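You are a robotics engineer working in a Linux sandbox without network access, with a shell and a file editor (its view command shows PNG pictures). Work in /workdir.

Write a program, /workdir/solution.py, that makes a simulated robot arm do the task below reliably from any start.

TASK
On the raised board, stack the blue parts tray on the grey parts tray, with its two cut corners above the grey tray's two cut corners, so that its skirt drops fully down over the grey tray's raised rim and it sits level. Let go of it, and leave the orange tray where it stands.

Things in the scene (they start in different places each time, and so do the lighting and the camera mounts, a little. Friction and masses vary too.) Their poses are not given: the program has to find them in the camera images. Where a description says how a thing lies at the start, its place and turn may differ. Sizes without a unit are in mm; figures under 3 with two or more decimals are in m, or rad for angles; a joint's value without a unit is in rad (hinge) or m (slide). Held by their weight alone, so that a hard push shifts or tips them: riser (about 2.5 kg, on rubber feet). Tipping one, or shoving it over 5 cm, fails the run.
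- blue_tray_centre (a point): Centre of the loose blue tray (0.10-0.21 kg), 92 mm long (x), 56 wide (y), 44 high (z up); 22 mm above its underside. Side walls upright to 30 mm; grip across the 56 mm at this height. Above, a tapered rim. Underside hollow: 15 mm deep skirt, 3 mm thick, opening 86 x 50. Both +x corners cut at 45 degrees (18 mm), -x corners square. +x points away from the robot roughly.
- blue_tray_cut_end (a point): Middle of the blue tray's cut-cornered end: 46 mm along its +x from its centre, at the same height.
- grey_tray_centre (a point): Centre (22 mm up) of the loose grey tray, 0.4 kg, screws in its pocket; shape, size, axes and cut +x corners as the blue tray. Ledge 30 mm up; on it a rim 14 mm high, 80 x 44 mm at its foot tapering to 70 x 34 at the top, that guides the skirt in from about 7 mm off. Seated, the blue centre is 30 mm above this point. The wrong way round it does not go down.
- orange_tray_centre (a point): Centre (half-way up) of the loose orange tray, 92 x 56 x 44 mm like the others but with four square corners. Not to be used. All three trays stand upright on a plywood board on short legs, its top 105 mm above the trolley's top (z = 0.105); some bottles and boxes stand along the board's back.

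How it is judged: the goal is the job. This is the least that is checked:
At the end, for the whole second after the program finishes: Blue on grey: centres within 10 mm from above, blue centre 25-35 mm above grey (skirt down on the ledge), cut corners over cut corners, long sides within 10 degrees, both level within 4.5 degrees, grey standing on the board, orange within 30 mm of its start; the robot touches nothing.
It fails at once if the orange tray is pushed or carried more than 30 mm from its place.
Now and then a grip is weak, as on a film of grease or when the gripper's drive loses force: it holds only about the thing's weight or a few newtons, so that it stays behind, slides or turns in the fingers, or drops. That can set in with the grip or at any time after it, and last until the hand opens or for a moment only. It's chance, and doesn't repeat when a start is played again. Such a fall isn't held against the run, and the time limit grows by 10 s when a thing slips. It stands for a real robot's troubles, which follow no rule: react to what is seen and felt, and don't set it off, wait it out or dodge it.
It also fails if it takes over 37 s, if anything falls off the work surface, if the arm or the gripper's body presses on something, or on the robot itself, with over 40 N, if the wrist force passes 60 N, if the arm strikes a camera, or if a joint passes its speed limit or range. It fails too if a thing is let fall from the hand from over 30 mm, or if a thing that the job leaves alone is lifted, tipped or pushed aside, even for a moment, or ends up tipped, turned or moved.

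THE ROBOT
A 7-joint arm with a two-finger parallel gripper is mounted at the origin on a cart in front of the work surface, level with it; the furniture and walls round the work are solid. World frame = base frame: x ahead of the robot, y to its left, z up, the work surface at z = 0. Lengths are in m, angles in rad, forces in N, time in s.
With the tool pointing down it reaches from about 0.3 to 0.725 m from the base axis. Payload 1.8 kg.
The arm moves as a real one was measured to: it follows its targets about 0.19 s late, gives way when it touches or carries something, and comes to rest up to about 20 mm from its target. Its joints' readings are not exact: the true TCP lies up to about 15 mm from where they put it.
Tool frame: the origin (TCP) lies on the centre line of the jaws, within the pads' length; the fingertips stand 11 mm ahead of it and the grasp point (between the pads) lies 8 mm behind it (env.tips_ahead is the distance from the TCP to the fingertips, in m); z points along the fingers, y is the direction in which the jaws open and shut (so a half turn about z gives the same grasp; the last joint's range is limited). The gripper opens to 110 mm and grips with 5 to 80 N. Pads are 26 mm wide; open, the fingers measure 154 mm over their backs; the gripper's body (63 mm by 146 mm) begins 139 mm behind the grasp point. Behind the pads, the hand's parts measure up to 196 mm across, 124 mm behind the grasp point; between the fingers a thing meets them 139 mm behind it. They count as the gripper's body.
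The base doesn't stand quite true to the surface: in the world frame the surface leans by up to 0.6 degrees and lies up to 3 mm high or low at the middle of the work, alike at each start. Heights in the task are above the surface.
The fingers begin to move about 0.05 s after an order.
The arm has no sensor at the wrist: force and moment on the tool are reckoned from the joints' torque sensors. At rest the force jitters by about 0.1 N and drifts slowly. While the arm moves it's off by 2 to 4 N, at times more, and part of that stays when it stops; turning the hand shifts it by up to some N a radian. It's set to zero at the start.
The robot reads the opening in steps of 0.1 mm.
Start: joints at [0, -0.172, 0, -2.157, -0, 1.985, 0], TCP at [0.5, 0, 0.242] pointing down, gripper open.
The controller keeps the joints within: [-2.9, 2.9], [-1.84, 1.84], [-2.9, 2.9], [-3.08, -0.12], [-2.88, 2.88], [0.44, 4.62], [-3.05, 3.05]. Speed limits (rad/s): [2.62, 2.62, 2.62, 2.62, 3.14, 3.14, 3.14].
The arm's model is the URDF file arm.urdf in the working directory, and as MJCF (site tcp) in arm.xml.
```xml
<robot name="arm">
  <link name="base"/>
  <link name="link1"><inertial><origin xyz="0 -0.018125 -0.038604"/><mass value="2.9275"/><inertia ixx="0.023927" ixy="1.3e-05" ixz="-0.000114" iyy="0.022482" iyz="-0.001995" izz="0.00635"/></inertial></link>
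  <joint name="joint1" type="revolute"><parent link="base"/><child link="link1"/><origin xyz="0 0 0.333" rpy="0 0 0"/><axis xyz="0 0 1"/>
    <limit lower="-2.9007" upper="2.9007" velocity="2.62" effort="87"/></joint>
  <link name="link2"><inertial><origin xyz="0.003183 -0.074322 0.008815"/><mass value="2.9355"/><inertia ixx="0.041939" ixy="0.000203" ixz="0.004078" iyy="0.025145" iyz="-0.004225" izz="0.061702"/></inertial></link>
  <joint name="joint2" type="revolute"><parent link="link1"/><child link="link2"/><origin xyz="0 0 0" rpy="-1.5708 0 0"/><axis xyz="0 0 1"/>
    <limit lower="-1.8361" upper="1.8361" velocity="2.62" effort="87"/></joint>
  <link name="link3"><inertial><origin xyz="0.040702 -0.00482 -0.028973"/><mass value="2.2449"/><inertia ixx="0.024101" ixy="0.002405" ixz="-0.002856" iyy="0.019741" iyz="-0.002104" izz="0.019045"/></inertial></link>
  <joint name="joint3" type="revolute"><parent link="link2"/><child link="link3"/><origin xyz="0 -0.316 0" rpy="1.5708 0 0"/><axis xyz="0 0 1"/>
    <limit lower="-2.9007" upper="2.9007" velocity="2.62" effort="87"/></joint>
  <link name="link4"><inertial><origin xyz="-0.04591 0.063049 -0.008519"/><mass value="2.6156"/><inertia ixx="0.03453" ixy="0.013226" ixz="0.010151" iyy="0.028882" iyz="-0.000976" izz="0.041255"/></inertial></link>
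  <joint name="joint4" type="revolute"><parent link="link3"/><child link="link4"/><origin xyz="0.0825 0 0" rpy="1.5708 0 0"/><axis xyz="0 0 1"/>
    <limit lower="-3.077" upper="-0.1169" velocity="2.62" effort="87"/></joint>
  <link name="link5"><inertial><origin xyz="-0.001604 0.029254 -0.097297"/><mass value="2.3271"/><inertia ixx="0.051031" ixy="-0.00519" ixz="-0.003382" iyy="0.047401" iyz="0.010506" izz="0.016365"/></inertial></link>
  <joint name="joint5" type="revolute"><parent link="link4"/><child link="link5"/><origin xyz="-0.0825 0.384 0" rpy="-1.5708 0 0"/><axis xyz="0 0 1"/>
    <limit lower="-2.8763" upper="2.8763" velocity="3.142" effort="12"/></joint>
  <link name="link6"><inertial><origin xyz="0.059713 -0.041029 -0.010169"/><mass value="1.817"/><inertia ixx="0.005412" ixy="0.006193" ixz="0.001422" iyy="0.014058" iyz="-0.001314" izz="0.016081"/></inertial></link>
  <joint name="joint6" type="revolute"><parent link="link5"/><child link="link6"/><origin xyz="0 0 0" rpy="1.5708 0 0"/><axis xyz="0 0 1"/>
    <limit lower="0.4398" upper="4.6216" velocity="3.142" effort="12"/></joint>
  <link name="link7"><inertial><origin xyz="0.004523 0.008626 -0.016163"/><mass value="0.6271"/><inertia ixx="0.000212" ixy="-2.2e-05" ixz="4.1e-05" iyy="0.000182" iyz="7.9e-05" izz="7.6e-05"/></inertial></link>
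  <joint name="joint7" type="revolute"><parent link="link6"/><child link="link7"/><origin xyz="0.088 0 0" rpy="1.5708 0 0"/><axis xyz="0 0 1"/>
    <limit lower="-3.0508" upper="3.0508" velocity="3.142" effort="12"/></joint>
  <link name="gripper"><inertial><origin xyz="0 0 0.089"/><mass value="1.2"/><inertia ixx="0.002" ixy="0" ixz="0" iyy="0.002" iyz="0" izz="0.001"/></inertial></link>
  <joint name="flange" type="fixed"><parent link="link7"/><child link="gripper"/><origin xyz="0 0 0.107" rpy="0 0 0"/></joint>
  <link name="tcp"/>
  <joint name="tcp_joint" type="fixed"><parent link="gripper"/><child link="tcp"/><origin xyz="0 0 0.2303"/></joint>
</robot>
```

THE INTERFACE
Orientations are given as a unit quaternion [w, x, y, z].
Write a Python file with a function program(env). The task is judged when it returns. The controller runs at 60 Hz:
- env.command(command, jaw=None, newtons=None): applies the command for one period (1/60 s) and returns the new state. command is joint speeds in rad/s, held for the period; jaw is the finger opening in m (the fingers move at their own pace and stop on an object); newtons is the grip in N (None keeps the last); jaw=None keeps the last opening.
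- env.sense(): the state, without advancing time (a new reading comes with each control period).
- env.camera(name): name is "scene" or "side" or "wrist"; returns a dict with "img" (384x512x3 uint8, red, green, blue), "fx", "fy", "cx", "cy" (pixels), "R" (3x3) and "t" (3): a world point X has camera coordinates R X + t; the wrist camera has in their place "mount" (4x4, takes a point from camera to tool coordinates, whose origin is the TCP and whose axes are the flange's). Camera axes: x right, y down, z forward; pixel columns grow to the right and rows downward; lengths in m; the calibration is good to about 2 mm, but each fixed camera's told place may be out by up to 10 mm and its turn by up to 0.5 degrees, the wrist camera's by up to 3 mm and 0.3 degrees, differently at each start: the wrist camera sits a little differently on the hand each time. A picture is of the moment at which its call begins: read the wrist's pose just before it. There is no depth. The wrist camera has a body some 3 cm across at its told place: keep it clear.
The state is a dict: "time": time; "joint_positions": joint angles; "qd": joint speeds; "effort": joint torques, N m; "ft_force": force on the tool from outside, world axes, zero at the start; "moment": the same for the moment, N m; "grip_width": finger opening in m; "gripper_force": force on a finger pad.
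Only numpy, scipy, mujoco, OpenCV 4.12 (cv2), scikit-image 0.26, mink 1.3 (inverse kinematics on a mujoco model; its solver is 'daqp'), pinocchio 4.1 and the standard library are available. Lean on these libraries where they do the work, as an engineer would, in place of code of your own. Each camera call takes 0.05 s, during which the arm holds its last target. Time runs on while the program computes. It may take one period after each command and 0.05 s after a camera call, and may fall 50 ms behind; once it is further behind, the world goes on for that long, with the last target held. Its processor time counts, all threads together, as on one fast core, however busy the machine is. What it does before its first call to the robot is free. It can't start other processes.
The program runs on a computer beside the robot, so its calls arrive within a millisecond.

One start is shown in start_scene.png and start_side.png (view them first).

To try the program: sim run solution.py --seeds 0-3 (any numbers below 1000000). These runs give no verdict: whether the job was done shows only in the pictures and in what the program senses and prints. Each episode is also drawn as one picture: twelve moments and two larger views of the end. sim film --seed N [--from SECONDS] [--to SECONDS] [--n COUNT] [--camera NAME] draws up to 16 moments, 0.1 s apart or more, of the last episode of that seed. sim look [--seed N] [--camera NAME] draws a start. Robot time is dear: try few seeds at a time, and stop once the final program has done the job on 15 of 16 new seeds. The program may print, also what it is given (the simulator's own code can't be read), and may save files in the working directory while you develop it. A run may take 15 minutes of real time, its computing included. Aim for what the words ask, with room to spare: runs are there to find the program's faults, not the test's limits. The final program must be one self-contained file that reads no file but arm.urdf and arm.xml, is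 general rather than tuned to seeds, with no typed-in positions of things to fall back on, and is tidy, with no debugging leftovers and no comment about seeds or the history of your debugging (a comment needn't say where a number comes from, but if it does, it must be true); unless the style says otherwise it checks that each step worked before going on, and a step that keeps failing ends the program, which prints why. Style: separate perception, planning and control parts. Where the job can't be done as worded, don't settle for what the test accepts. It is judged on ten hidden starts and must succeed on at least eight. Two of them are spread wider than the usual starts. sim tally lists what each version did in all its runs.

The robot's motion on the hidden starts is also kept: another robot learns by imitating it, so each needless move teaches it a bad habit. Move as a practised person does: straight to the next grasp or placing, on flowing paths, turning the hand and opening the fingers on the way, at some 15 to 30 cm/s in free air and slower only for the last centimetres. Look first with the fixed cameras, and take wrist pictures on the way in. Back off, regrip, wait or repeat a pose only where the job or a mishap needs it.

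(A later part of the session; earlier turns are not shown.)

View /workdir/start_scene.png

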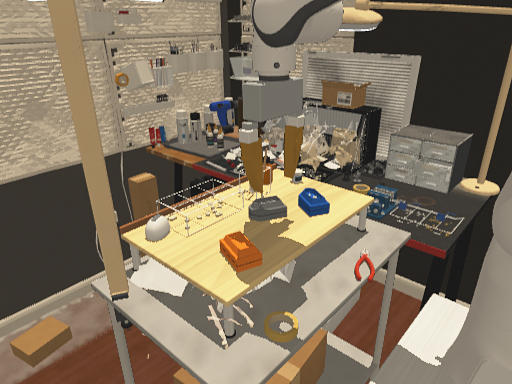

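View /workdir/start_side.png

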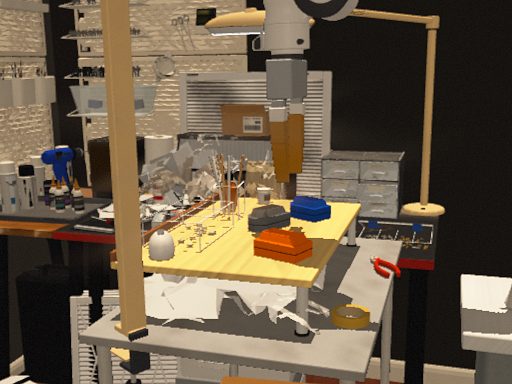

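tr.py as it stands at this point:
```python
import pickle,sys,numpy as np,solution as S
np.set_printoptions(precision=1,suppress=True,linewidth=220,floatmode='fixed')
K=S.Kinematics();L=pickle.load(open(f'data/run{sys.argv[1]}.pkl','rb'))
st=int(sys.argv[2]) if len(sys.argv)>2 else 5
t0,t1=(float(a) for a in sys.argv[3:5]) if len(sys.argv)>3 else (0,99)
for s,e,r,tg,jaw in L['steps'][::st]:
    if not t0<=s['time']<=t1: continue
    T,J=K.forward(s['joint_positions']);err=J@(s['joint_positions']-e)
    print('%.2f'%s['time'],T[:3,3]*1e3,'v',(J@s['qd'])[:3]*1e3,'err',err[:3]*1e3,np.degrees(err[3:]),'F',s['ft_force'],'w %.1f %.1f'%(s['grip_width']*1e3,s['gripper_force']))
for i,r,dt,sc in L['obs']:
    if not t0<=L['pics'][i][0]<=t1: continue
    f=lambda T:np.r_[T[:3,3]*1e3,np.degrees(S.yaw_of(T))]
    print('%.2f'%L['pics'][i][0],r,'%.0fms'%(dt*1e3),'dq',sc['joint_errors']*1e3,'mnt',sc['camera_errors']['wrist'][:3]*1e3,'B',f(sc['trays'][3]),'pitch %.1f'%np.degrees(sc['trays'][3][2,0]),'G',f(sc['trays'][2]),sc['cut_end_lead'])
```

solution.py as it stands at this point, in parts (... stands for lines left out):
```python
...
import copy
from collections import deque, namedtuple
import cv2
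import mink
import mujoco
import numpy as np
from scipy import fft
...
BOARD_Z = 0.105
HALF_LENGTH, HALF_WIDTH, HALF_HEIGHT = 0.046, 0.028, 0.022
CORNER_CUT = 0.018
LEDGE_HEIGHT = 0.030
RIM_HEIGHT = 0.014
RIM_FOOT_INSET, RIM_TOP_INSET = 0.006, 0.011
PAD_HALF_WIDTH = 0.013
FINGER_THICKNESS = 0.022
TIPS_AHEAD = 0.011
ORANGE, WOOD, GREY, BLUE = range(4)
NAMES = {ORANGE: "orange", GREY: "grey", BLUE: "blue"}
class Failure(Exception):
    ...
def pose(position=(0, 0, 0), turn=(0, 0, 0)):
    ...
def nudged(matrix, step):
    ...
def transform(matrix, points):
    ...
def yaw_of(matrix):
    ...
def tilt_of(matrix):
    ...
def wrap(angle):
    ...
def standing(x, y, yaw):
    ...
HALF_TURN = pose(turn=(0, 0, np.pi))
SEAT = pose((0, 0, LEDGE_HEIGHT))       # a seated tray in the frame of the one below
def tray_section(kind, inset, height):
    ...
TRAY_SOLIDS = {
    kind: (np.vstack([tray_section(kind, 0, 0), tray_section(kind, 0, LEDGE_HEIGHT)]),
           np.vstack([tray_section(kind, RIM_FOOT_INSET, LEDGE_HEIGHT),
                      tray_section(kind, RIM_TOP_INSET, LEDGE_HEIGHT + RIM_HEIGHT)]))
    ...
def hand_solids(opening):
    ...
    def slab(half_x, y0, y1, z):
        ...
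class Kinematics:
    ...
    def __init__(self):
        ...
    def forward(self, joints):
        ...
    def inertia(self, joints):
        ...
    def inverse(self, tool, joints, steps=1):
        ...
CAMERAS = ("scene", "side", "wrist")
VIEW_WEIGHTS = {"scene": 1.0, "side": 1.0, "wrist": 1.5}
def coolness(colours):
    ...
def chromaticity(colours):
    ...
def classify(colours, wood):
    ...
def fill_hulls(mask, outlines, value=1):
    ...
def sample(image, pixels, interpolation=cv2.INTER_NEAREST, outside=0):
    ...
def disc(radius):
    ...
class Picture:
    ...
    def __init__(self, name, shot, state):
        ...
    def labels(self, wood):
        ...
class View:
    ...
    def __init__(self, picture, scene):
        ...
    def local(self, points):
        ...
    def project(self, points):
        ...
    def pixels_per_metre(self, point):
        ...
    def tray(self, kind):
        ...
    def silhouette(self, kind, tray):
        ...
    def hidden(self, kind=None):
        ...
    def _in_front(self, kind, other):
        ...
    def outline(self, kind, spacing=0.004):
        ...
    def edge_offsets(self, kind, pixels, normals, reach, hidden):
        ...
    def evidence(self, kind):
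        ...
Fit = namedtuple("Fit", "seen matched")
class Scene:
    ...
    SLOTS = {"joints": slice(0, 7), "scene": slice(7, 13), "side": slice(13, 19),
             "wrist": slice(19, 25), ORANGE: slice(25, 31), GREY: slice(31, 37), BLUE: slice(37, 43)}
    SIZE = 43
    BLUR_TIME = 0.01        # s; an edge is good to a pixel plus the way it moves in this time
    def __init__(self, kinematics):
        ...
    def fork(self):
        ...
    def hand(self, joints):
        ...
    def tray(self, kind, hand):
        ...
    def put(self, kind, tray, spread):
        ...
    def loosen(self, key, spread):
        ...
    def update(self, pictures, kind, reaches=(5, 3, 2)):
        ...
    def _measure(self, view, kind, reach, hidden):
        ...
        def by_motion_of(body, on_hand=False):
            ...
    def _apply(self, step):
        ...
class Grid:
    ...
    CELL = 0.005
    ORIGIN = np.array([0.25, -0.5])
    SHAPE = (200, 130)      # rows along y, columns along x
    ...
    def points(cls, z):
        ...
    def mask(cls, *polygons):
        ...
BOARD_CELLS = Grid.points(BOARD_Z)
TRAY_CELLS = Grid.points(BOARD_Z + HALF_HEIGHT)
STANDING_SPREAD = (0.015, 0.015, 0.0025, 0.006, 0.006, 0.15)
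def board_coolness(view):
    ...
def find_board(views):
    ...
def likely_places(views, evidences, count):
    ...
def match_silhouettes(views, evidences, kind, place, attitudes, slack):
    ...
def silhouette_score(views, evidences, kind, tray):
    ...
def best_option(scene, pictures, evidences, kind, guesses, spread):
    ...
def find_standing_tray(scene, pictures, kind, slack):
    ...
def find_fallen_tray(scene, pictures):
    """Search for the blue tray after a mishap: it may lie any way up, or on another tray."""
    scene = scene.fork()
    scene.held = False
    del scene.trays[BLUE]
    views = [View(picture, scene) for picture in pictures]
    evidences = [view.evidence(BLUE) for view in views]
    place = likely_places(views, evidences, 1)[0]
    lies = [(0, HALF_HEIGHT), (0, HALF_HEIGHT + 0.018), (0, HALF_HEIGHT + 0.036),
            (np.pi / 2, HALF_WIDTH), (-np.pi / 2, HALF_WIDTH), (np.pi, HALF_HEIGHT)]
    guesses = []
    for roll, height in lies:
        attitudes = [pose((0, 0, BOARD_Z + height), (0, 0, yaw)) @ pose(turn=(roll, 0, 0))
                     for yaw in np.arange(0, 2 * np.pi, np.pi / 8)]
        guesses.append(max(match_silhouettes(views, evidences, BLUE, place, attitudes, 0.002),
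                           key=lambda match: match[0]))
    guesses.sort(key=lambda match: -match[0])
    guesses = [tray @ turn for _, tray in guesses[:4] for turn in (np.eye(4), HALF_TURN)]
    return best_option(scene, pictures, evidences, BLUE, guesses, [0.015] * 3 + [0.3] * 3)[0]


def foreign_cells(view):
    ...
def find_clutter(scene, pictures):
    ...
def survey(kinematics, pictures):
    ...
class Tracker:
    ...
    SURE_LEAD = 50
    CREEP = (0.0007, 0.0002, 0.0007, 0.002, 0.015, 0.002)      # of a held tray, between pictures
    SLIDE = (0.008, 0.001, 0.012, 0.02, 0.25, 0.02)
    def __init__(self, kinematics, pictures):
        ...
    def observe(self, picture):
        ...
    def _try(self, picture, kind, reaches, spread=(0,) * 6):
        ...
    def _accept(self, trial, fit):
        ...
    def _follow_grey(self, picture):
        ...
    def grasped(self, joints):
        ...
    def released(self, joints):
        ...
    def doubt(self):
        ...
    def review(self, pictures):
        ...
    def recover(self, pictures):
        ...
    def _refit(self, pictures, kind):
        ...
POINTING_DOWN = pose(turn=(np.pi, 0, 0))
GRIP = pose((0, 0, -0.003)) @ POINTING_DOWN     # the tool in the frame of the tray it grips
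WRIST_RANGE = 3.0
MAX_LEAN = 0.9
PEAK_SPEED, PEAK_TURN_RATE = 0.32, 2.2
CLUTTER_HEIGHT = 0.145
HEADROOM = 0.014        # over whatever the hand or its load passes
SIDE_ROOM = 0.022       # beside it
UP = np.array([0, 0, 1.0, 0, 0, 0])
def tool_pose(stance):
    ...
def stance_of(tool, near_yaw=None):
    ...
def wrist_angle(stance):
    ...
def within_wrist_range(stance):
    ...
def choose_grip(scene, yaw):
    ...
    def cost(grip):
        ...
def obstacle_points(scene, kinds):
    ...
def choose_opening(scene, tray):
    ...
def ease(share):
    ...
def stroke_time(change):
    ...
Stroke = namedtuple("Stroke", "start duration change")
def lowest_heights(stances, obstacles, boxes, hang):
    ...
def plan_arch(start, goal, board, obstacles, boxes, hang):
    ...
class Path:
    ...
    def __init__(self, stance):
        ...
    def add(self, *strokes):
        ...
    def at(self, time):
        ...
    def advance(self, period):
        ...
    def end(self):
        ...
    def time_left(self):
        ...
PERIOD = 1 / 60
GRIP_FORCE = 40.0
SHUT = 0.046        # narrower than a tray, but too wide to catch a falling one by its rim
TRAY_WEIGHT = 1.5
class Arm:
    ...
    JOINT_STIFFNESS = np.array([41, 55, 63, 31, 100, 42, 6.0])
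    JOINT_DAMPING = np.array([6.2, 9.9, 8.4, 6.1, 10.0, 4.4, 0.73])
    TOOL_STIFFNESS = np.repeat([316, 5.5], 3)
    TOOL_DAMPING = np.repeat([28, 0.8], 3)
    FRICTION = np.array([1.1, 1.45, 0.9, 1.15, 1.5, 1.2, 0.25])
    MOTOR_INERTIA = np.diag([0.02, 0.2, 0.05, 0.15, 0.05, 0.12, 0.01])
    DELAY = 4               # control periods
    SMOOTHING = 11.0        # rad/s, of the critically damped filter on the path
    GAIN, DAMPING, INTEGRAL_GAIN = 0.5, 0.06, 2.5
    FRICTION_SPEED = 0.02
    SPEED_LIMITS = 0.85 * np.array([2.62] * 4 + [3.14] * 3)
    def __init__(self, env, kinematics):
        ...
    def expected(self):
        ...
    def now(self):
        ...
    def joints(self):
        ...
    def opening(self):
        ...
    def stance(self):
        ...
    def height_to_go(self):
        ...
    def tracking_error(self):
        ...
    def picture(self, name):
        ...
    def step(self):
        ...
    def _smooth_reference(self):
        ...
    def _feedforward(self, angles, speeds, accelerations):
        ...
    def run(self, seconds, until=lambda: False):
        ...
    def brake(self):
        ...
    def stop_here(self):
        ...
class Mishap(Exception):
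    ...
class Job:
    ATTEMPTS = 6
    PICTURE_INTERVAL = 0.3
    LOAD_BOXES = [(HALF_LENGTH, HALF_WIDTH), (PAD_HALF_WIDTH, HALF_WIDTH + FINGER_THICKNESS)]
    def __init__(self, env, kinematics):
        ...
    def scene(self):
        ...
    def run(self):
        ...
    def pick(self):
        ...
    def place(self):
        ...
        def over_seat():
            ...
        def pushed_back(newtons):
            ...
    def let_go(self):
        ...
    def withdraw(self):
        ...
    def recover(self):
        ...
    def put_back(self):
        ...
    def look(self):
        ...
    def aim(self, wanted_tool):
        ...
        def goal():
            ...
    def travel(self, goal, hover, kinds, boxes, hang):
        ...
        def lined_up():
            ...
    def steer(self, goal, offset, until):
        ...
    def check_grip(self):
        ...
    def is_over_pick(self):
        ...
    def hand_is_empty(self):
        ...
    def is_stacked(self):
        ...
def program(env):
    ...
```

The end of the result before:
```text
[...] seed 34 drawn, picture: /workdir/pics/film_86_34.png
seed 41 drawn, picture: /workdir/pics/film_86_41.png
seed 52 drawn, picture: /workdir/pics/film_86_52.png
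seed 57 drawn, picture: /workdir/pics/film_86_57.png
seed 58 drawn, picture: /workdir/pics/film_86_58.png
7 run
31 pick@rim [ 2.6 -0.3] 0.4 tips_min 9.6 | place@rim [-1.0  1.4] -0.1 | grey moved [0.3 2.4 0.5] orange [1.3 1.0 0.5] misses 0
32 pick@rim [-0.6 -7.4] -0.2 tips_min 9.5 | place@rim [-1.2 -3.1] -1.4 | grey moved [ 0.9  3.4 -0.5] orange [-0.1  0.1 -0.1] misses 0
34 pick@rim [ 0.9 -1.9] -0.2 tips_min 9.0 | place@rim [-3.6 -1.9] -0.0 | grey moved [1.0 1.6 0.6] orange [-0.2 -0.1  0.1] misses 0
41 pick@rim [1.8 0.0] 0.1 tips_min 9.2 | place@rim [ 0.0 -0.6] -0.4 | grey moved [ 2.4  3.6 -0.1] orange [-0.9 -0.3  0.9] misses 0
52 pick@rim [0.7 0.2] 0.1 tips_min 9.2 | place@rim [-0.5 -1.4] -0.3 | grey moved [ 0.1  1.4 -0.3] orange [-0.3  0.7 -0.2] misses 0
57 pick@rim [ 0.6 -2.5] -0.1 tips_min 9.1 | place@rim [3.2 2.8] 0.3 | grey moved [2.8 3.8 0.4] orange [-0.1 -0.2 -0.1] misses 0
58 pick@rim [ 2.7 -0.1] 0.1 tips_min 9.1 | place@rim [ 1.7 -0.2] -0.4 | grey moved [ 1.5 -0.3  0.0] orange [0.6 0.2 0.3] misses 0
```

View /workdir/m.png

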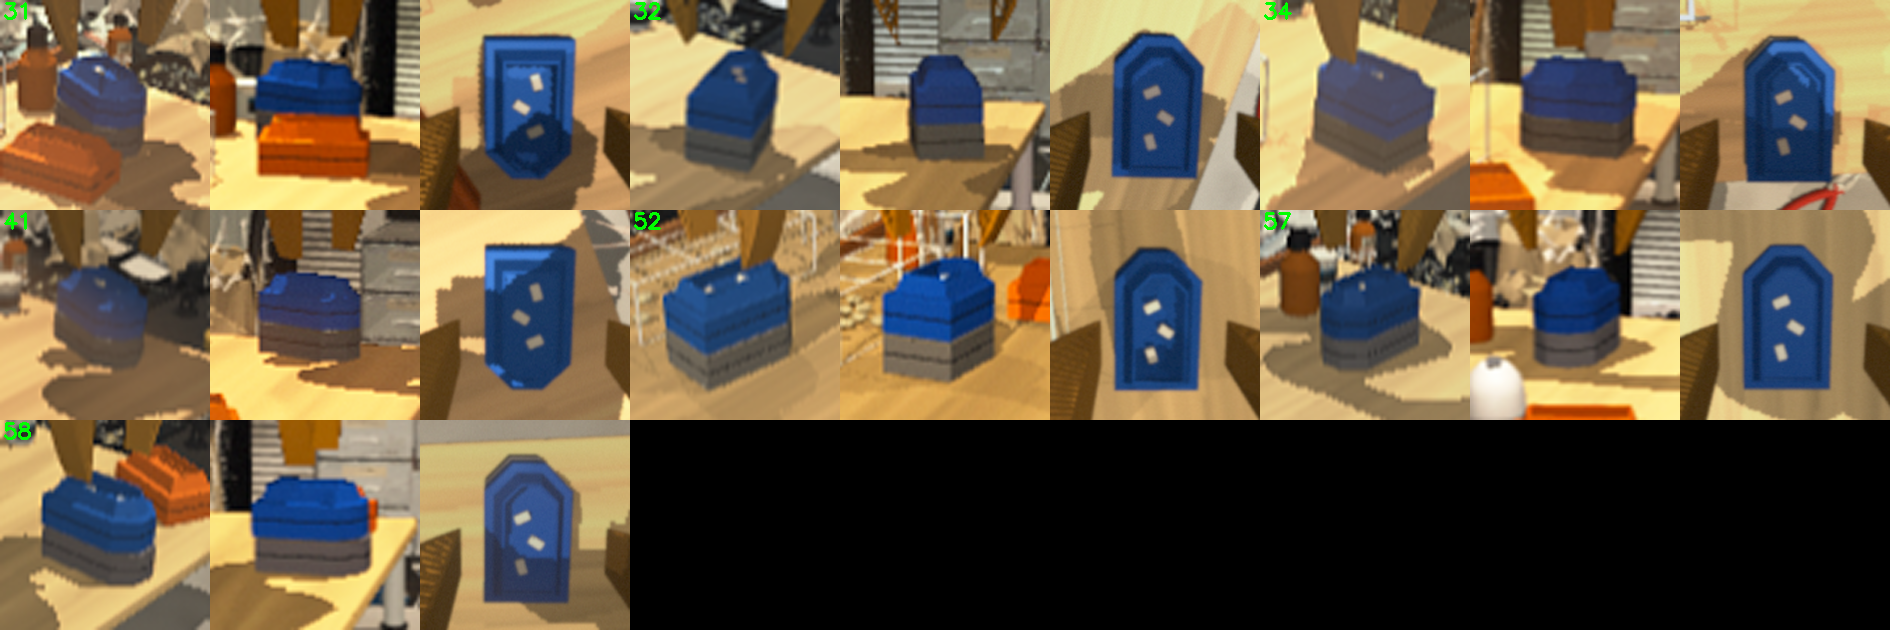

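```bash
cd /workdir; python - <<'E'
s=open('solution.py').read()
a="    return best_option(scene, pictures, evidences, BLUE, guesses, [0.015] * 3 + [0.3] * 3)[0]\n"
assert a in s
s=s.replace(a,'''    scene, _ = best_option(scene, pictures, evidences, BLUE, guesses, [0.015] * 3 + [0.3] * 3)
    tray = scene.trays[BLUE]
    if tilt_of(tray) < 0.12 and abs(tray[2, 3] - BOARD_Z - HALF_HEIGHT) < 0.006:
        scene.put(BLUE, standing(*tray[:2, 3], yaw_of(tray)), STANDING_SPREAD)
        scene.update(pictures, BLUE)
    return scene
''')
open('solution.py','w').write(s)
E
sim film --seed 34 --from 0.4 --to 5.6 --n 16 --camera side; awk 'length>110' solution.py; sed -n '1,20p;560,900p' solution.py
```

```bash
cd /workdir; python tr.py 34 6 | cut -c1-80 | head -48; ls -t pics | head -1
```

```text
picture: /workdir/pics/part_1_34.png
            score += VIEW_WEIGHTS[view.picture.name] * resolution ** 2 * sample(response, lookup, cv2.INTER_LINEAR)
        score += VIEW_WEIGHTS[view.picture.name] * evidence[mask > 0].sum() / view.pixels_per_metre(tray[:3, 3]) ** 2
        hover = (HALF_HEIGHT - grip[2, 3] + TIPS_AHEAD + HEADROOM) * np.r_[self.scene.trays[BLUE][:3, 2], 0, 0, 0]
"""Stack the blue parts tray on the grey one, cut corners over cut corners.

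Perception  finds the trays by their silhouettes and follows their outlines with one Kalman
            filter, which also learns the errors of the cameras and of the joint readings.
Planning    chooses grasp, turn and carrying height, and blends minimum-jerk strokes.
Control     turns the path into joint speeds and takes out the arm's friction and sag.
Task        runs pick, place and check, and starts again from what it sees after a mishap.
"""
import copy
from collections import deque, namedtuple

import cv2
import mink
import mujoco
import numpy as np
from scipy import fft

cv2.setNumThreads(0)

# ======================================================================================
        options.append((area + 2e-5 * fit.matched, fit.matched, option))
    options.sort(key=lambda option: -option[0])
    score, matched, scene = options[0]
    if score < 0.002 or matched < 25:
        raise Failure(f"the {NAMES[kind]} tray was not found")
    return scene, matched - options[-1][1]


def find_standing_tray(scene, pictures, kind, slack):
    """Search the whole board for an upright tray."""
    views = [View(picture, scene) for picture in pictures]
    evidences = [view.evidence(kind) for view in views]
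    attitudes = [standing(0, 0, yaw) for yaw in np.arange(0, np.pi, np.pi / 12)]
    matches = [match for place in likely_places(views, evidences, 3 if kind == GREY else 1)
               for match in match_silhouettes(views, evidences, kind, place, attitudes, slack)]
    tray = max(matches, key=lambda match: match[0])[1]
    guesses = [tray] if kind == ORANGE else [tray, tray @ HALF_TURN]
    return best_option(scene, pictures, evidences, kind, guesses, STANDING_SPREAD)


def find_fallen_tray(scene, pictures):
    """Search for the blue tray after a mishap: it may lie any way up, or on another tray."""
    scene = scene.fork()
    scene.held = False
    del scene.trays[BLUE]
    views = [View(picture, scene) for picture in pictures]
    evidences = [view.evidence(BLUE) for view in views]
    place = likely_places(views, evidences, 1)[0]
    lies = [(0, HALF_HEIGHT), (0, HALF_HEIGHT + 0.018), (0, HALF_HEIGHT + 0.036),
            (np.pi / 2, HALF_WIDTH), (-np.pi / 2, HALF_WIDTH), (np.pi, HALF_HEIGHT)]
    guesses = []
    for roll, height in lies:
        attitudes = [pose((0, 0, BOARD_Z + height), (0, 0, yaw)) @ pose(turn=(roll, 0, 0))
                     for yaw in np.arange(0, 2 * np.pi, np.pi / 8)]
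        guesses.append(max(match_silhouettes(views, evidences, BLUE, place, attitudes, 0.002),
                           key=lambda match: match[0]))
    guesses.sort(key=lambda match: -match[0])
    guesses = [tray @ turn for _, tray in guesses[:4] for turn in (np.eye(4), HALF_TURN)]
    scene, _ = best_option(scene, pictures, evidences, BLUE, guesses, [0.015] * 3 + [0.3] * 3)
    tray = scene.trays[BLUE]
    if tilt_of(tray) < 0.12 and abs(tray[2, 3] - BOARD_Z - HALF_HEIGHT) < 0.006:
        scene.put(BLUE, standing(*tray[:2, 3], yaw_of(tray)), STANDING_SPREAD)
        scene.update(pictures, BLUE)
    return scene


def foreign_cells(view):
    """Board cells behind which a view shows something else than wood, and the cells it can judge."""
    labels = view.picture.labels(view.scene.wood[view.picture.name])
    hidden = cv2.dilate(view.hidden(), disc(2))
    foreign = ((labels != WOOD) & (hidden == 0)).astype(np.uint8)
    _, patches, stats, _ = cv2.connectedComponentsWithStats(cv2.dilate(foreign, disc(2)))
    foreign = ((stats[:, cv2.CC_STAT_AREA] > 120)[patches] & (patches > 0)).astype(np.uint8)
    pixels = view.project(BOARD_CELLS)
    return sample(foreign, pixels) > 0, sample(hidden, pixels, outside=1) == 0


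def find_clutter(scene, pictures):
    """Board cells taken by other things. Only the wrist camera makes out the clear boxes,
    so the fixed cameras fill in just what it cannot see."""
    (first, first_sees), (second, second_sees), (wrist, wrist_sees) = (
        foreign_cells(View(picture, scene)) for picture in pictures)
    fixed = (first & (second | ~second_sees) & first_sees).astype(np.uint8)
    fixed = cv2.morphologyEx(fixed, cv2.MORPH_OPEN, disc(1)) > 0
    on_board = cv2.erode(Grid.mask(scene.board), disc(4)) > 0
    return np.where(wrist_sees, wrist, fixed) & on_board


def survey(kinematics, pictures):
    """Find the board, the trays and the clutter; the coloured trays align the cameras first."""
    scene = Scene(kinematics)
    for picture in pictures:
        scene.wood[picture.name] = board_coolness(View(picture, scene))
    scene.board = find_board([View(picture, scene) for picture in pictures[:2]])
    scene, _ = find_standing_tray(scene, pictures, BLUE, 0.008)
    scene, _ = find_standing_tray(scene, pictures, ORANGE, 0.004)
    scene.board = find_board([View(picture, scene) for picture in pictures[:2]])
    scene, lead = find_standing_tray(scene, pictures, GREY, 0.002)
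    scene.cut_end_lead = lead
    scene.clutter = find_clutter(scene, pictures)
    return scene


class Tracker:
    """Keeps the scene up to date from pictures taken on the way."""

    SURE_LEAD = 50
    CREEP = (0.0007, 0.0002, 0.0007, 0.002, 0.015, 0.002)      # of a held tray, between pictures
    SLIDE = (0.008, 0.001, 0.012, 0.02, 0.25, 0.02)

    def __init__(self, kinematics, pictures):
        self.scene = survey(kinematics, pictures)
        self.joints = pictures[-1].joints

    def observe(self, picture):
        """Take in a wrist picture; returns False if the blue tray is not where it should be."""
        # The readings' errors change a little as the joints move.
        self.scene.loosen("joints", 0.002 * np.sqrt(np.abs(picture.joints - self.joints)))
        self.joints = picture.joints
        if self.scene.held:
            self.scene.loosen(BLUE, self.CREEP)
        trial, fit = self._try(picture, BLUE, (6, 3))
        if self.scene.held and fit.matched < 0.85 * fit.seen:
            slid, slid_fit = self._try(picture, BLUE, (16, 10, 5, 2), self.SLIDE)
            if slid_fit.matched > fit.matched + 4:
                trial, fit = slid, slid_fit
        self._accept(trial, fit)
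        self._follow_grey(picture)
        return fit.seen < 25 or fit.matched > (0.5 if self.scene.held else 0.2) * fit.seen

    def _try(self, picture, kind, reaches, spread=(0,) * 6):
        trial = self.scene.fork()
        trial.loosen(kind, spread)
        return trial, trial.update([picture], kind, reaches)

    def _accept(self, trial, fit):
        """Keep an update, unless the picture disagrees with its result."""
        if fit.matched >= max(8, 0.5 * fit.seen):
            self.scene = trial

    def _follow_grey(self, picture):
        if self.scene.cut_end_lead >= self.SURE_LEAD:
            self._accept(*self._try(picture, GREY, (6, 3)))
            return
        same, opposite = self.scene.fork(), self.scene.fork()
        opposite.put(GREY, same.trays[GREY] @ HALF_TURN, STANDING_SPREAD)
        fits = [option.update([picture], GREY, (8, 4, 2)) for option in (same, opposite)]
        if max(fit.matched for fit in fits) >= 20:
            lead = self.scene.cut_end_lead + fits[0].matched - fits[1].matched
            self.scene = same if lead >= 0 else opposite
            self.scene.cut_end_lead = abs(lead)

    def grasped(self, joints):
        """The jaws have shut on the blue tray, which centres and squares it between them."""
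        tray = np.linalg.inv(self.scene.hand(joints)[0]) @ self.scene.trays[BLUE]
        across = np.array([0, np.sign(tray[1, 1]), 0])
        square = pose(tray[:3, 3] * (1, 0, 1), np.cross(tray[:3, 1], across))
        square[:3, :3] = square[:3, :3] @ tray[:3, :3]
        self.scene.put(BLUE, square, (0.002, 0.0005, 0.0015, 0.01, 0.015, 0.005))
        self.scene.held = True

    def released(self, joints):
        tray = self.scene.tray(BLUE, self.scene.hand(joints)[0])
        self.scene.put(BLUE, tray, [0.004] * 3 + [0.04] * 3)
        self.scene.held = False

    def doubt(self):
        """The tray would not seat: it may have slid, or the grey one may face the other way."""
        self.scene.loosen(BLUE, self.SLIDE)
        self.scene.cut_end_lead = 0

    def review(self, pictures):
        """Look at both trays of the stack; returns whether the blue one was found in place."""
        fit = self.scene.update(pictures, BLUE, (8, 4, 2))
        self._refit(pictures, GREY)
        return fit.matched >= 0.6 * fit.seen

    def recover(self, pictures):
        """Find the blue tray anew, and the others too if it has knocked them away."""
        self.scene = find_fallen_tray(self.scene, pictures)
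        for kind in (ORANGE, GREY):
            fit = self._refit(pictures, kind)
            if fit.matched < 0.25 * fit.seen:
                self.scene, _ = find_standing_tray(self.scene, pictures, kind, 0.002)

    def _refit(self, pictures, kind):
        self.scene.loosen(kind, (0.004, 0.004, 0, 0, 0, 0.05))
        return self.scene.update(pictures, kind, (8, 4, 2))


# ======================================================================================
# Planning
# ======================================================================================
# The hand's place is a "stance": x, y, z, yaw, and its lean about x and y, as the joints read it.

POINTING_DOWN = pose(turn=(np.pi, 0, 0))
GRIP = pose((0, 0, -0.003)) @ POINTING_DOWN     # the tool in the frame of the tray it grips
WRIST_RANGE = 3.0
MAX_LEAN = 0.9
PEAK_SPEED, PEAK_TURN_RATE = 0.32, 2.2
CLUTTER_HEIGHT = 0.145
HEADROOM = 0.014        # over whatever the hand or its load passes
SIDE_ROOM = 0.022       # beside it
UP = np.array([0, 0, 1.0, 0, 0, 0])


def tool_pose(stance):
    return pose(stance[:3], (*stance[4:], 0)) @ pose(turn=(0, 0, stance[3])) @ POINTING_DOWN


def stance_of(tool, near_yaw=None):
    """The stance for a tool pose. Its yaw is the one near `near_yaw`, if the wrist can get there."""
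    upright = tool @ POINTING_DOWN
    axis = np.array([-upright[1, 2], upright[0, 2], 0])
    lean = axis * np.arctan2(np.linalg.norm(axis), upright[2, 2]) / max(np.linalg.norm(axis), 1e-9)
    yaw = yaw_of(pose(turn=-lean) @ upright)
    bearing = np.arctan2(tool[1, 3], tool[0, 3])
    if near_yaw is not None:
        yaw = near_yaw + wrap(yaw - near_yaw)
    if near_yaw is None or abs(yaw - bearing) > np.pi + 0.15:
        yaw = bearing + wrap(yaw - bearing)
    return np.array([*tool[:3, 3], yaw, *lean[:2]])


def wrist_angle(stance):
    """Joint 7 at a stance, with the elbow in the arm's upright plane."""
    return np.arctan2(stance[1], stance[0]) - stance[3]


def within_wrist_range(stance):
    angle = wrist_angle(stance)
    return stance + np.array([0, 0, 0, angle - np.clip(angle, -WRIST_RANGE, WRIST_RANGE), 0, 0])


def choose_grip(scene, yaw):
    """Of the two ways round to grip the blue tray, the one that turns the wrist least and
    leaves it the range to place. Picking a little askew is harmless: the jaws square the tray."""
    def cost(grip):
        pick, place = stance_of(scene.trays[BLUE] @ grip), stance_of(scene.trays[GREY] @ SEAT @ grip)
        excess = max(0, abs(wrist_angle(place)) - WRIST_RANGE)
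        return abs(pick[3] - yaw) + abs(place[3] - pick[3]) + 150 * excess

    # A leaning tray is gripped higher up, to keep the lower finger off the board.
    tips = [(x, y, GRIP[2, 3] - TIPS_AHEAD) for x in (-PAD_HALF_WIDTH, PAD_HALF_WIDTH)
            for y in (-HALF_WIDTH - 0.016, HALF_WIDTH + 0.016)]
    lowest = transform(scene.trays[BLUE], np.array(tips))[:, 2].min()
    grip = pose((0, 0, np.clip(BOARD_Z + 0.003 - lowest, 0, 0.012))) @ GRIP
    return min((grip, HALF_TURN @ grip), key=cost)


def obstacle_points(scene, kinds):
    """Rows of x, y and top height for the clutter and the given trays."""
    clutter = BOARD_CELLS[scene.clutter] + (0, 0, CLUTTER_HEIGHT)
    points = [clutter]
    for kind in kinds:
        corners = transform(scene.trays[kind], np.vstack(TRAY_SOLIDS[kind]))
        cells = BOARD_CELLS[Grid.mask(corners) > 0]
        cells[:, 2] = corners[:, 2].max()
        points.append(cells)
    return np.vstack(points)


def choose_opening(scene, tray):
    """An opening that shares the room beside a tray between both faces of a finger."""
    points = obstacle_points(scene, [ORANGE] if scene.held else [ORANGE, GREY])
    local = transform(np.linalg.inv(pose(tray[:3, 3], (0, 0, yaw_of(tray)))), points)
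    beside = np.abs(local[np.abs(local[:, 0]) < PAD_HALF_WIDTH + 0.005, 1]) - HALF_WIDTH
    room = beside[beside > 0.005].min(initial=1.0) - FINGER_THICKNESS
    return 2 * (HALF_WIDTH + np.clip(room / 2, 0.007, 0.012))


def ease(share):
    """The minimum-jerk profile."""
    share = np.clip(share, 0, 1)
    return share ** 3 * (10 - 15 * share + 6 * share ** 2)


def stroke_time(change):
    distance, turn = np.linalg.norm(change[:3]), np.linalg.norm(change[3:])
    return max(0.3, 1.875 * distance / PEAK_SPEED, 2.4 * np.sqrt(distance),
               1.875 * turn / PEAK_TURN_RATE, 0.9 * np.sqrt(turn))


Stroke = namedtuple("Stroke", "start duration change")


def lowest_heights(stances, obstacles, boxes, hang):
    """The least TCP height that clears the obstacles at each stance along a move.

    `boxes` are the half sizes of the rectangles that the hand and its load cover from
    above, and `hang` is how far they reach below the TCP.
    """
    near = np.all((obstacles[:, :2] > stances[:, :2].min(0) - 0.09)
                  & (obstacles[:, :2] < stances[:, :2].max(0) + 0.09), axis=1)
    obstacles = obstacles[near]
    dx, dy = obstacles[:, 0] - stances[:, 0:1], obstacles[:, 1] - stances[:, 1:2]
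    cos, sin = np.cos(stances[:, 3:4]), np.sin(stances[:, 3:4])
    x, y = np.abs(dx * cos + dy * sin), np.abs(dy * cos - dx * sin)
    gaps = np.sqrt(np.min([np.maximum(x - a, 0) ** 2 + np.maximum(y - b, 0) ** 2 for a, b in boxes], axis=0))
    # A thing that is close at either end anyway is in the way only if the path goes closer.
    at_ends = np.where(gaps[[0, -1]] > 0.004, gaps[[0, -1]] - 0.003, np.inf).min(0)
    in_the_way = gaps < np.minimum(SIDE_ROOM, at_ends)
    return np.where(in_the_way, obstacles[:, 2] + HEADROOM + hang, -np.inf).max(1, initial=-np.inf)


def plan_arch(start, goal, board, obstacles, boxes, hang):
    """Overlapping strokes up, across and down. The way across is straight, unless a slight
    bow over the board saves a climb over something tall."""
    across = (goal - start) * (1 - UP)
    shares = np.linspace(0, 1, 31)
    sideways = np.array([-across[1], across[0], 0, 0, 0, 0]) / max(np.linalg.norm(across[:2]), 1e-6)
    bulge = ease(shares / 0.6) - ease((shares - 0.4) / 0.6)
    best = None
    for width in (0, 0.025, -0.025, 0.05, -0.05):
        apex = tuple((start + across / 2 + width * sideways)[:2])
        if width and cv2.pointPolygonTest(board[:, :2].astype(np.float32), apex, True) < 0.04:
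            continue
        stances = start + ease(shares)[:, None] * across + bulge[:, None] * width * sideways
        floor = lowest_heights(stances, obstacles, boxes, hang)
        top = max(floor.max(), start[2], goal[2] + 0.008 * (goal[2] > start[2]))
        if best is None or top < best[0] - 0.04:
            best = top, floor, width * sideways
        if best[0] < max(start[2], goal[2]) + 0.04:
            break
    top, floor, bow = best
    floor[0], floor[-1] = min(floor[0], start[2]), min(floor[-1], goal[2])

    rise, fall = (top - start[2]) * UP, (goal[2] - top) * UP
    rise_time = stroke_time(rise) if rise[2] > 0 else 0.0
    duration, fall_time = max(stroke_time(across), stroke_time(bow) / 0.6), stroke_time(fall)
    delays = np.arange(0, 6, 0.02)[:, None]
    risen = start[2] + rise[2] * ease((delays + shares * duration) / stroke_time(rise))
    set_off = max(delays[np.argmax((risen >= floor - 1e-3).all(1)), 0], 0.2 * rise_time)
    fallen = top + fall[2] * ease((set_off + shares * duration - delays) / fall_time)
    descend = max(delays[np.argmax((fallen >= floor - 1e-3).all(1)), 0],
                  set_off + duration + 0.1 - fall_time, rise_time)
    return [Stroke(0, stroke_time(rise), rise), Stroke(set_off, duration, across),
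            Stroke(set_off, 0.6 * duration, bow), Stroke(set_off + 0.4 * duration, 0.6 * duration, -bow),
            Stroke(descend, fall_time, fall)]


class Path:
    """A sum of minimum-jerk strokes, so that new ones blend into those under way."""

    def __init__(self, stance):
        self.origin, self.strokes, self.clock = stance, [], 0.0

    def add(self, *strokes):
        self.strokes += [stroke._replace(start=stroke.start + self.clock) for stroke in strokes]

    def at(self, time):
        return self.origin + sum(ease((time - start) / duration) * change
                                 for start, duration, change in self.strokes)

    def advance(self, period):
        self.clock += period
        done = [stroke.start + stroke.duration <= self.clock for stroke in self.strokes]
        self.origin = self.origin + sum(s.change for s, over in zip(self.strokes, done) if over)
        self.strokes = [s for s, over in zip(self.strokes, done) if not over]
        return self.at(self.clock)
```

```text
0.29 [499.9  -0.0 240.9] v [-0.0  0.6  0.7] err [ 0.0 -0.0 -0.0] [ 0.0 -0.0 -0.0
0.39 [500.0   0.0 241.0] v [ 0.3  0.7 -0.9] err [ 0.0  0.0 -0.0] [ 0.0 -0.0  0.0
0.49 [500.3  -0.0 241.5] v [10.4  1.4 22.6] err [ 0.4 -0.0 -1.8] [ 0.0 -0.0 -0.0
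0.59 [501.1  -0.0 247.6] v [ 5.7  1.3 99.3] err [ 1.0 -0.0 -3.6] [ 0.0 -0.1 -0.0
0.69 [501.4   0.0 259.2] v [  2.5   1.0 118.6] err [ 1.3  0.0 -2.3] [ 0.0 -0.1 -
0.79 [501.3  -0.1 268.8] v [-2.9 -3.4 68.4] err [ 1.1  0.5 -0.2] [ 0.0 -0.1 -0.1
0.94 [500.9  -5.1 273.7] v [ -3.1 -74.1   8.7] err [-0.4  1.5 -0.3] [ 0.0  0.0 -
1.04 [501.4 -14.0 273.9] v [ 15.8 -99.2  -1.6] err [-1.3 -0.0 -1.4] [ 0.0  0.2 -
1.14 [504.3 -27.0 273.7] v [  40.3 -163.9   -2.7] err [-1.1  0.4 -2.2] [ 0.1  0.
1.29 [511.3 -58.7 273.2] v [  48.4 -235.9   -5.1] err [-0.8  1.0 -2.8] [ 0.1  0.
1.39 [516.2 -81.9 273.0] v [  50.3 -249.8    0.8] err [-0.5  1.3 -2.9] [ 0.1  0.
1.54 [ 524.3 -125.1  273.6] v [  64.8 -310.9   -0.2] err [-1.7  3.2 -2.0] [ 0.2 
1.64 [ 530.1 -153.6  271.9] v [  44.9 -248.6  -36.0] err [-0.8  1.7 -1.3] [ 0.2 
1.74 [ 534.1 -177.6  264.4] v [  48.0 -236.8 -120.7] err [-1.5  2.7 -0.1] [0.3 0
1.89 [ 541.9 -209.3  238.0] v [  42.4 -167.8 -204.9] err [0.3 1.7 1.0] [0.2 0.1 
1.99 [ 545.5 -222.5  218.6] v [  34.8 -107.1 -191.6] err [1.9 0.5 0.2] [0.2 0.1 
2.09 [ 547.2 -230.9  199.7] v [  -5.8  -60.4 -182.6] err [ 2.7 -0.7  0.5] [ 0.1 
2.24 [ 544.8 -235.9  176.8] v [ -13.0  -16.5 -113.7] err [ 0.2 -1.2  0.7] [ 0.2 
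2.34 [ 544.7 -236.8  165.6] v [   4.9   -2.4 -119.2] err [ 0.4 -1.2  2.0] [ 0.1 
2.44 [ 544.3 -236.7  152.9] v [ -11.4    1.9 -130.1] err [ 0.4 -0.9  1.8] [ 0.1 
2.54 [ 543.2 -236.3  140.8] v [  -5.4    4.7 -104.9] err [-0.3 -0.7  0.2] [ 0.1 
2.64 [ 542.9 -236.2  132.6] v [ -0.6   0.9 -56.2] err [-0.3 -0.7 -1.0] [ 0.1 -0.
2.74 [ 542.8 -236.1  128.9] v [  0.4  -0.2 -19.6] err [-0.3 -0.7 -1.0] [ 0.1 -0.
2.84 [ 542.7 -236.0  127.8] v [-0.1  0.3 -3.3] err [-0.3 -0.6 -0.4] [ 0.1 -0.1  
2.94 [ 542.8 -236.0  127.6] v [-1.1 -1.0 -0.1] err [-0.1 -0.6  0.3] [ 0.1 -0.1  
3.09 [ 542.8 -236.0  127.7] v [ 2.2 -0.4  1.8] err [-0.1 -0.7  0.3] [ 0.1 -0.1  
3.19 [ 543.3 -235.9  128.3] v [ 8.2  0.3 22.1] err [ 0.5 -0.6 -1.3] [ 0.1 -0.2  
3.29 [ 543.6 -235.9  135.1] v [-12.6   5.8 115.2] err [ 2.6 -1.4 -2.6] [-0.0 -0.
3.44 [ 535.7 -232.1  160.3] v [-88.7  47.0 191.0] err [ 6.3 -4.2  1.6] [-0.3 -0.
3.54 [ 523.3 -223.6  177.1] v [-151.6  130.2  142.9] err [ 6.7 -5.3  5.2] [-0.4 
3.69 [ 497.1 -192.1  189.7] v [-182.0  273.8   29.1] err [ 5.3 -2.9  4.9] [-0.4 
3.79 [ 481.1 -166.5  190.5] v [-143.4  235.5   -9.3] err [1.6 2.1 2.5] [-0.3 -0.
3.89 [ 468.8 -145.0  189.3] v [-98.5 189.3 -14.2] err [-2.4  2.0 -0.1] [-0.2  0.
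4.04 [ 459.9 -125.6  186.0] v [-32.9  70.8 -31.8] err [-5.2 -1.6 -1.9] [-0.3  0.
4.14 [ 457.7 -120.1  182.1] v [ -8.4  46.8 -42.8] err [-5.6 -3.1 -2.5] [-0.4  0.
4.29 [ 458.2 -113.7  176.2] v [  1.4  35.8 -38.5] err [-4.2 -1.3 -1.7] [-0.4  0.
4.39 [ 457.8 -111.3  172.5] v [ -2.5   8.1 -41.6] err [-4.3 -0.1 -1.0] [-0.4  0.
4.49 [ 458.4 -111.3  167.2] v [ 12.4  -0.2 -62.4] err [-3.7 -0.7 -0.7] [-0.4  0.
4.59 [ 459.4 -111.4  160.3] v [  9.9  -2.4 -69.1] err [-2.6 -0.9 -1.6] [-0.4  0.
4.69 [ 460.3 -111.5  155.6] v [22.0 -2.5 14.4] err [-1.7 -1.2 -0.7] [-0.4  0.4 -
4.79 [ 462.0 -111.8  155.6] v [ 12.7  -1.1 -20.0] err [-0.0 -1.5  3.5] [-0.4  0.
4.89 [ 461.5 -111.6  152.4] v [-26.5   4.4 -28.2] err [-0.5 -1.4  1.1] [-0.4  0.
4.99 [ 461.7 -111.6  152.8] v [12.4 -1.3 28.8] err [-0.3 -1.3 -1.2] [-0.4  0.0 -
5.09 [ 462.6 -111.6  158.4] v [ 3.2  0.6 83.6] err [ 0.8 -1.3 -2.0] [-0.3  0.0 -
5.19 [ 462.8 -111.5  169.9] v [  2.4   0.9 143.8] err [ 1.2 -1.2 -2.2] [-0.3  0.
5.29 [ 462.6 -111.2  185.8] v [ -7.5   3.6 166.5] err [ 1.3 -0.9 -1.5] [-0.3 -0.
5.39 [ 461.6 -110.7  201.5] v [-10.3   4.6 138.7] err [ 0.7 -0.5 -0.1] [-0.2 -0.
5.49 [ 460.7 -110.3  212.2] v [-8.5  3.4 75.8] err [ 0.2 -0.1  1.0] [-0.2 -0.1 -
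part_1_34.png
```

View /workdir/pics/part_1_34.png

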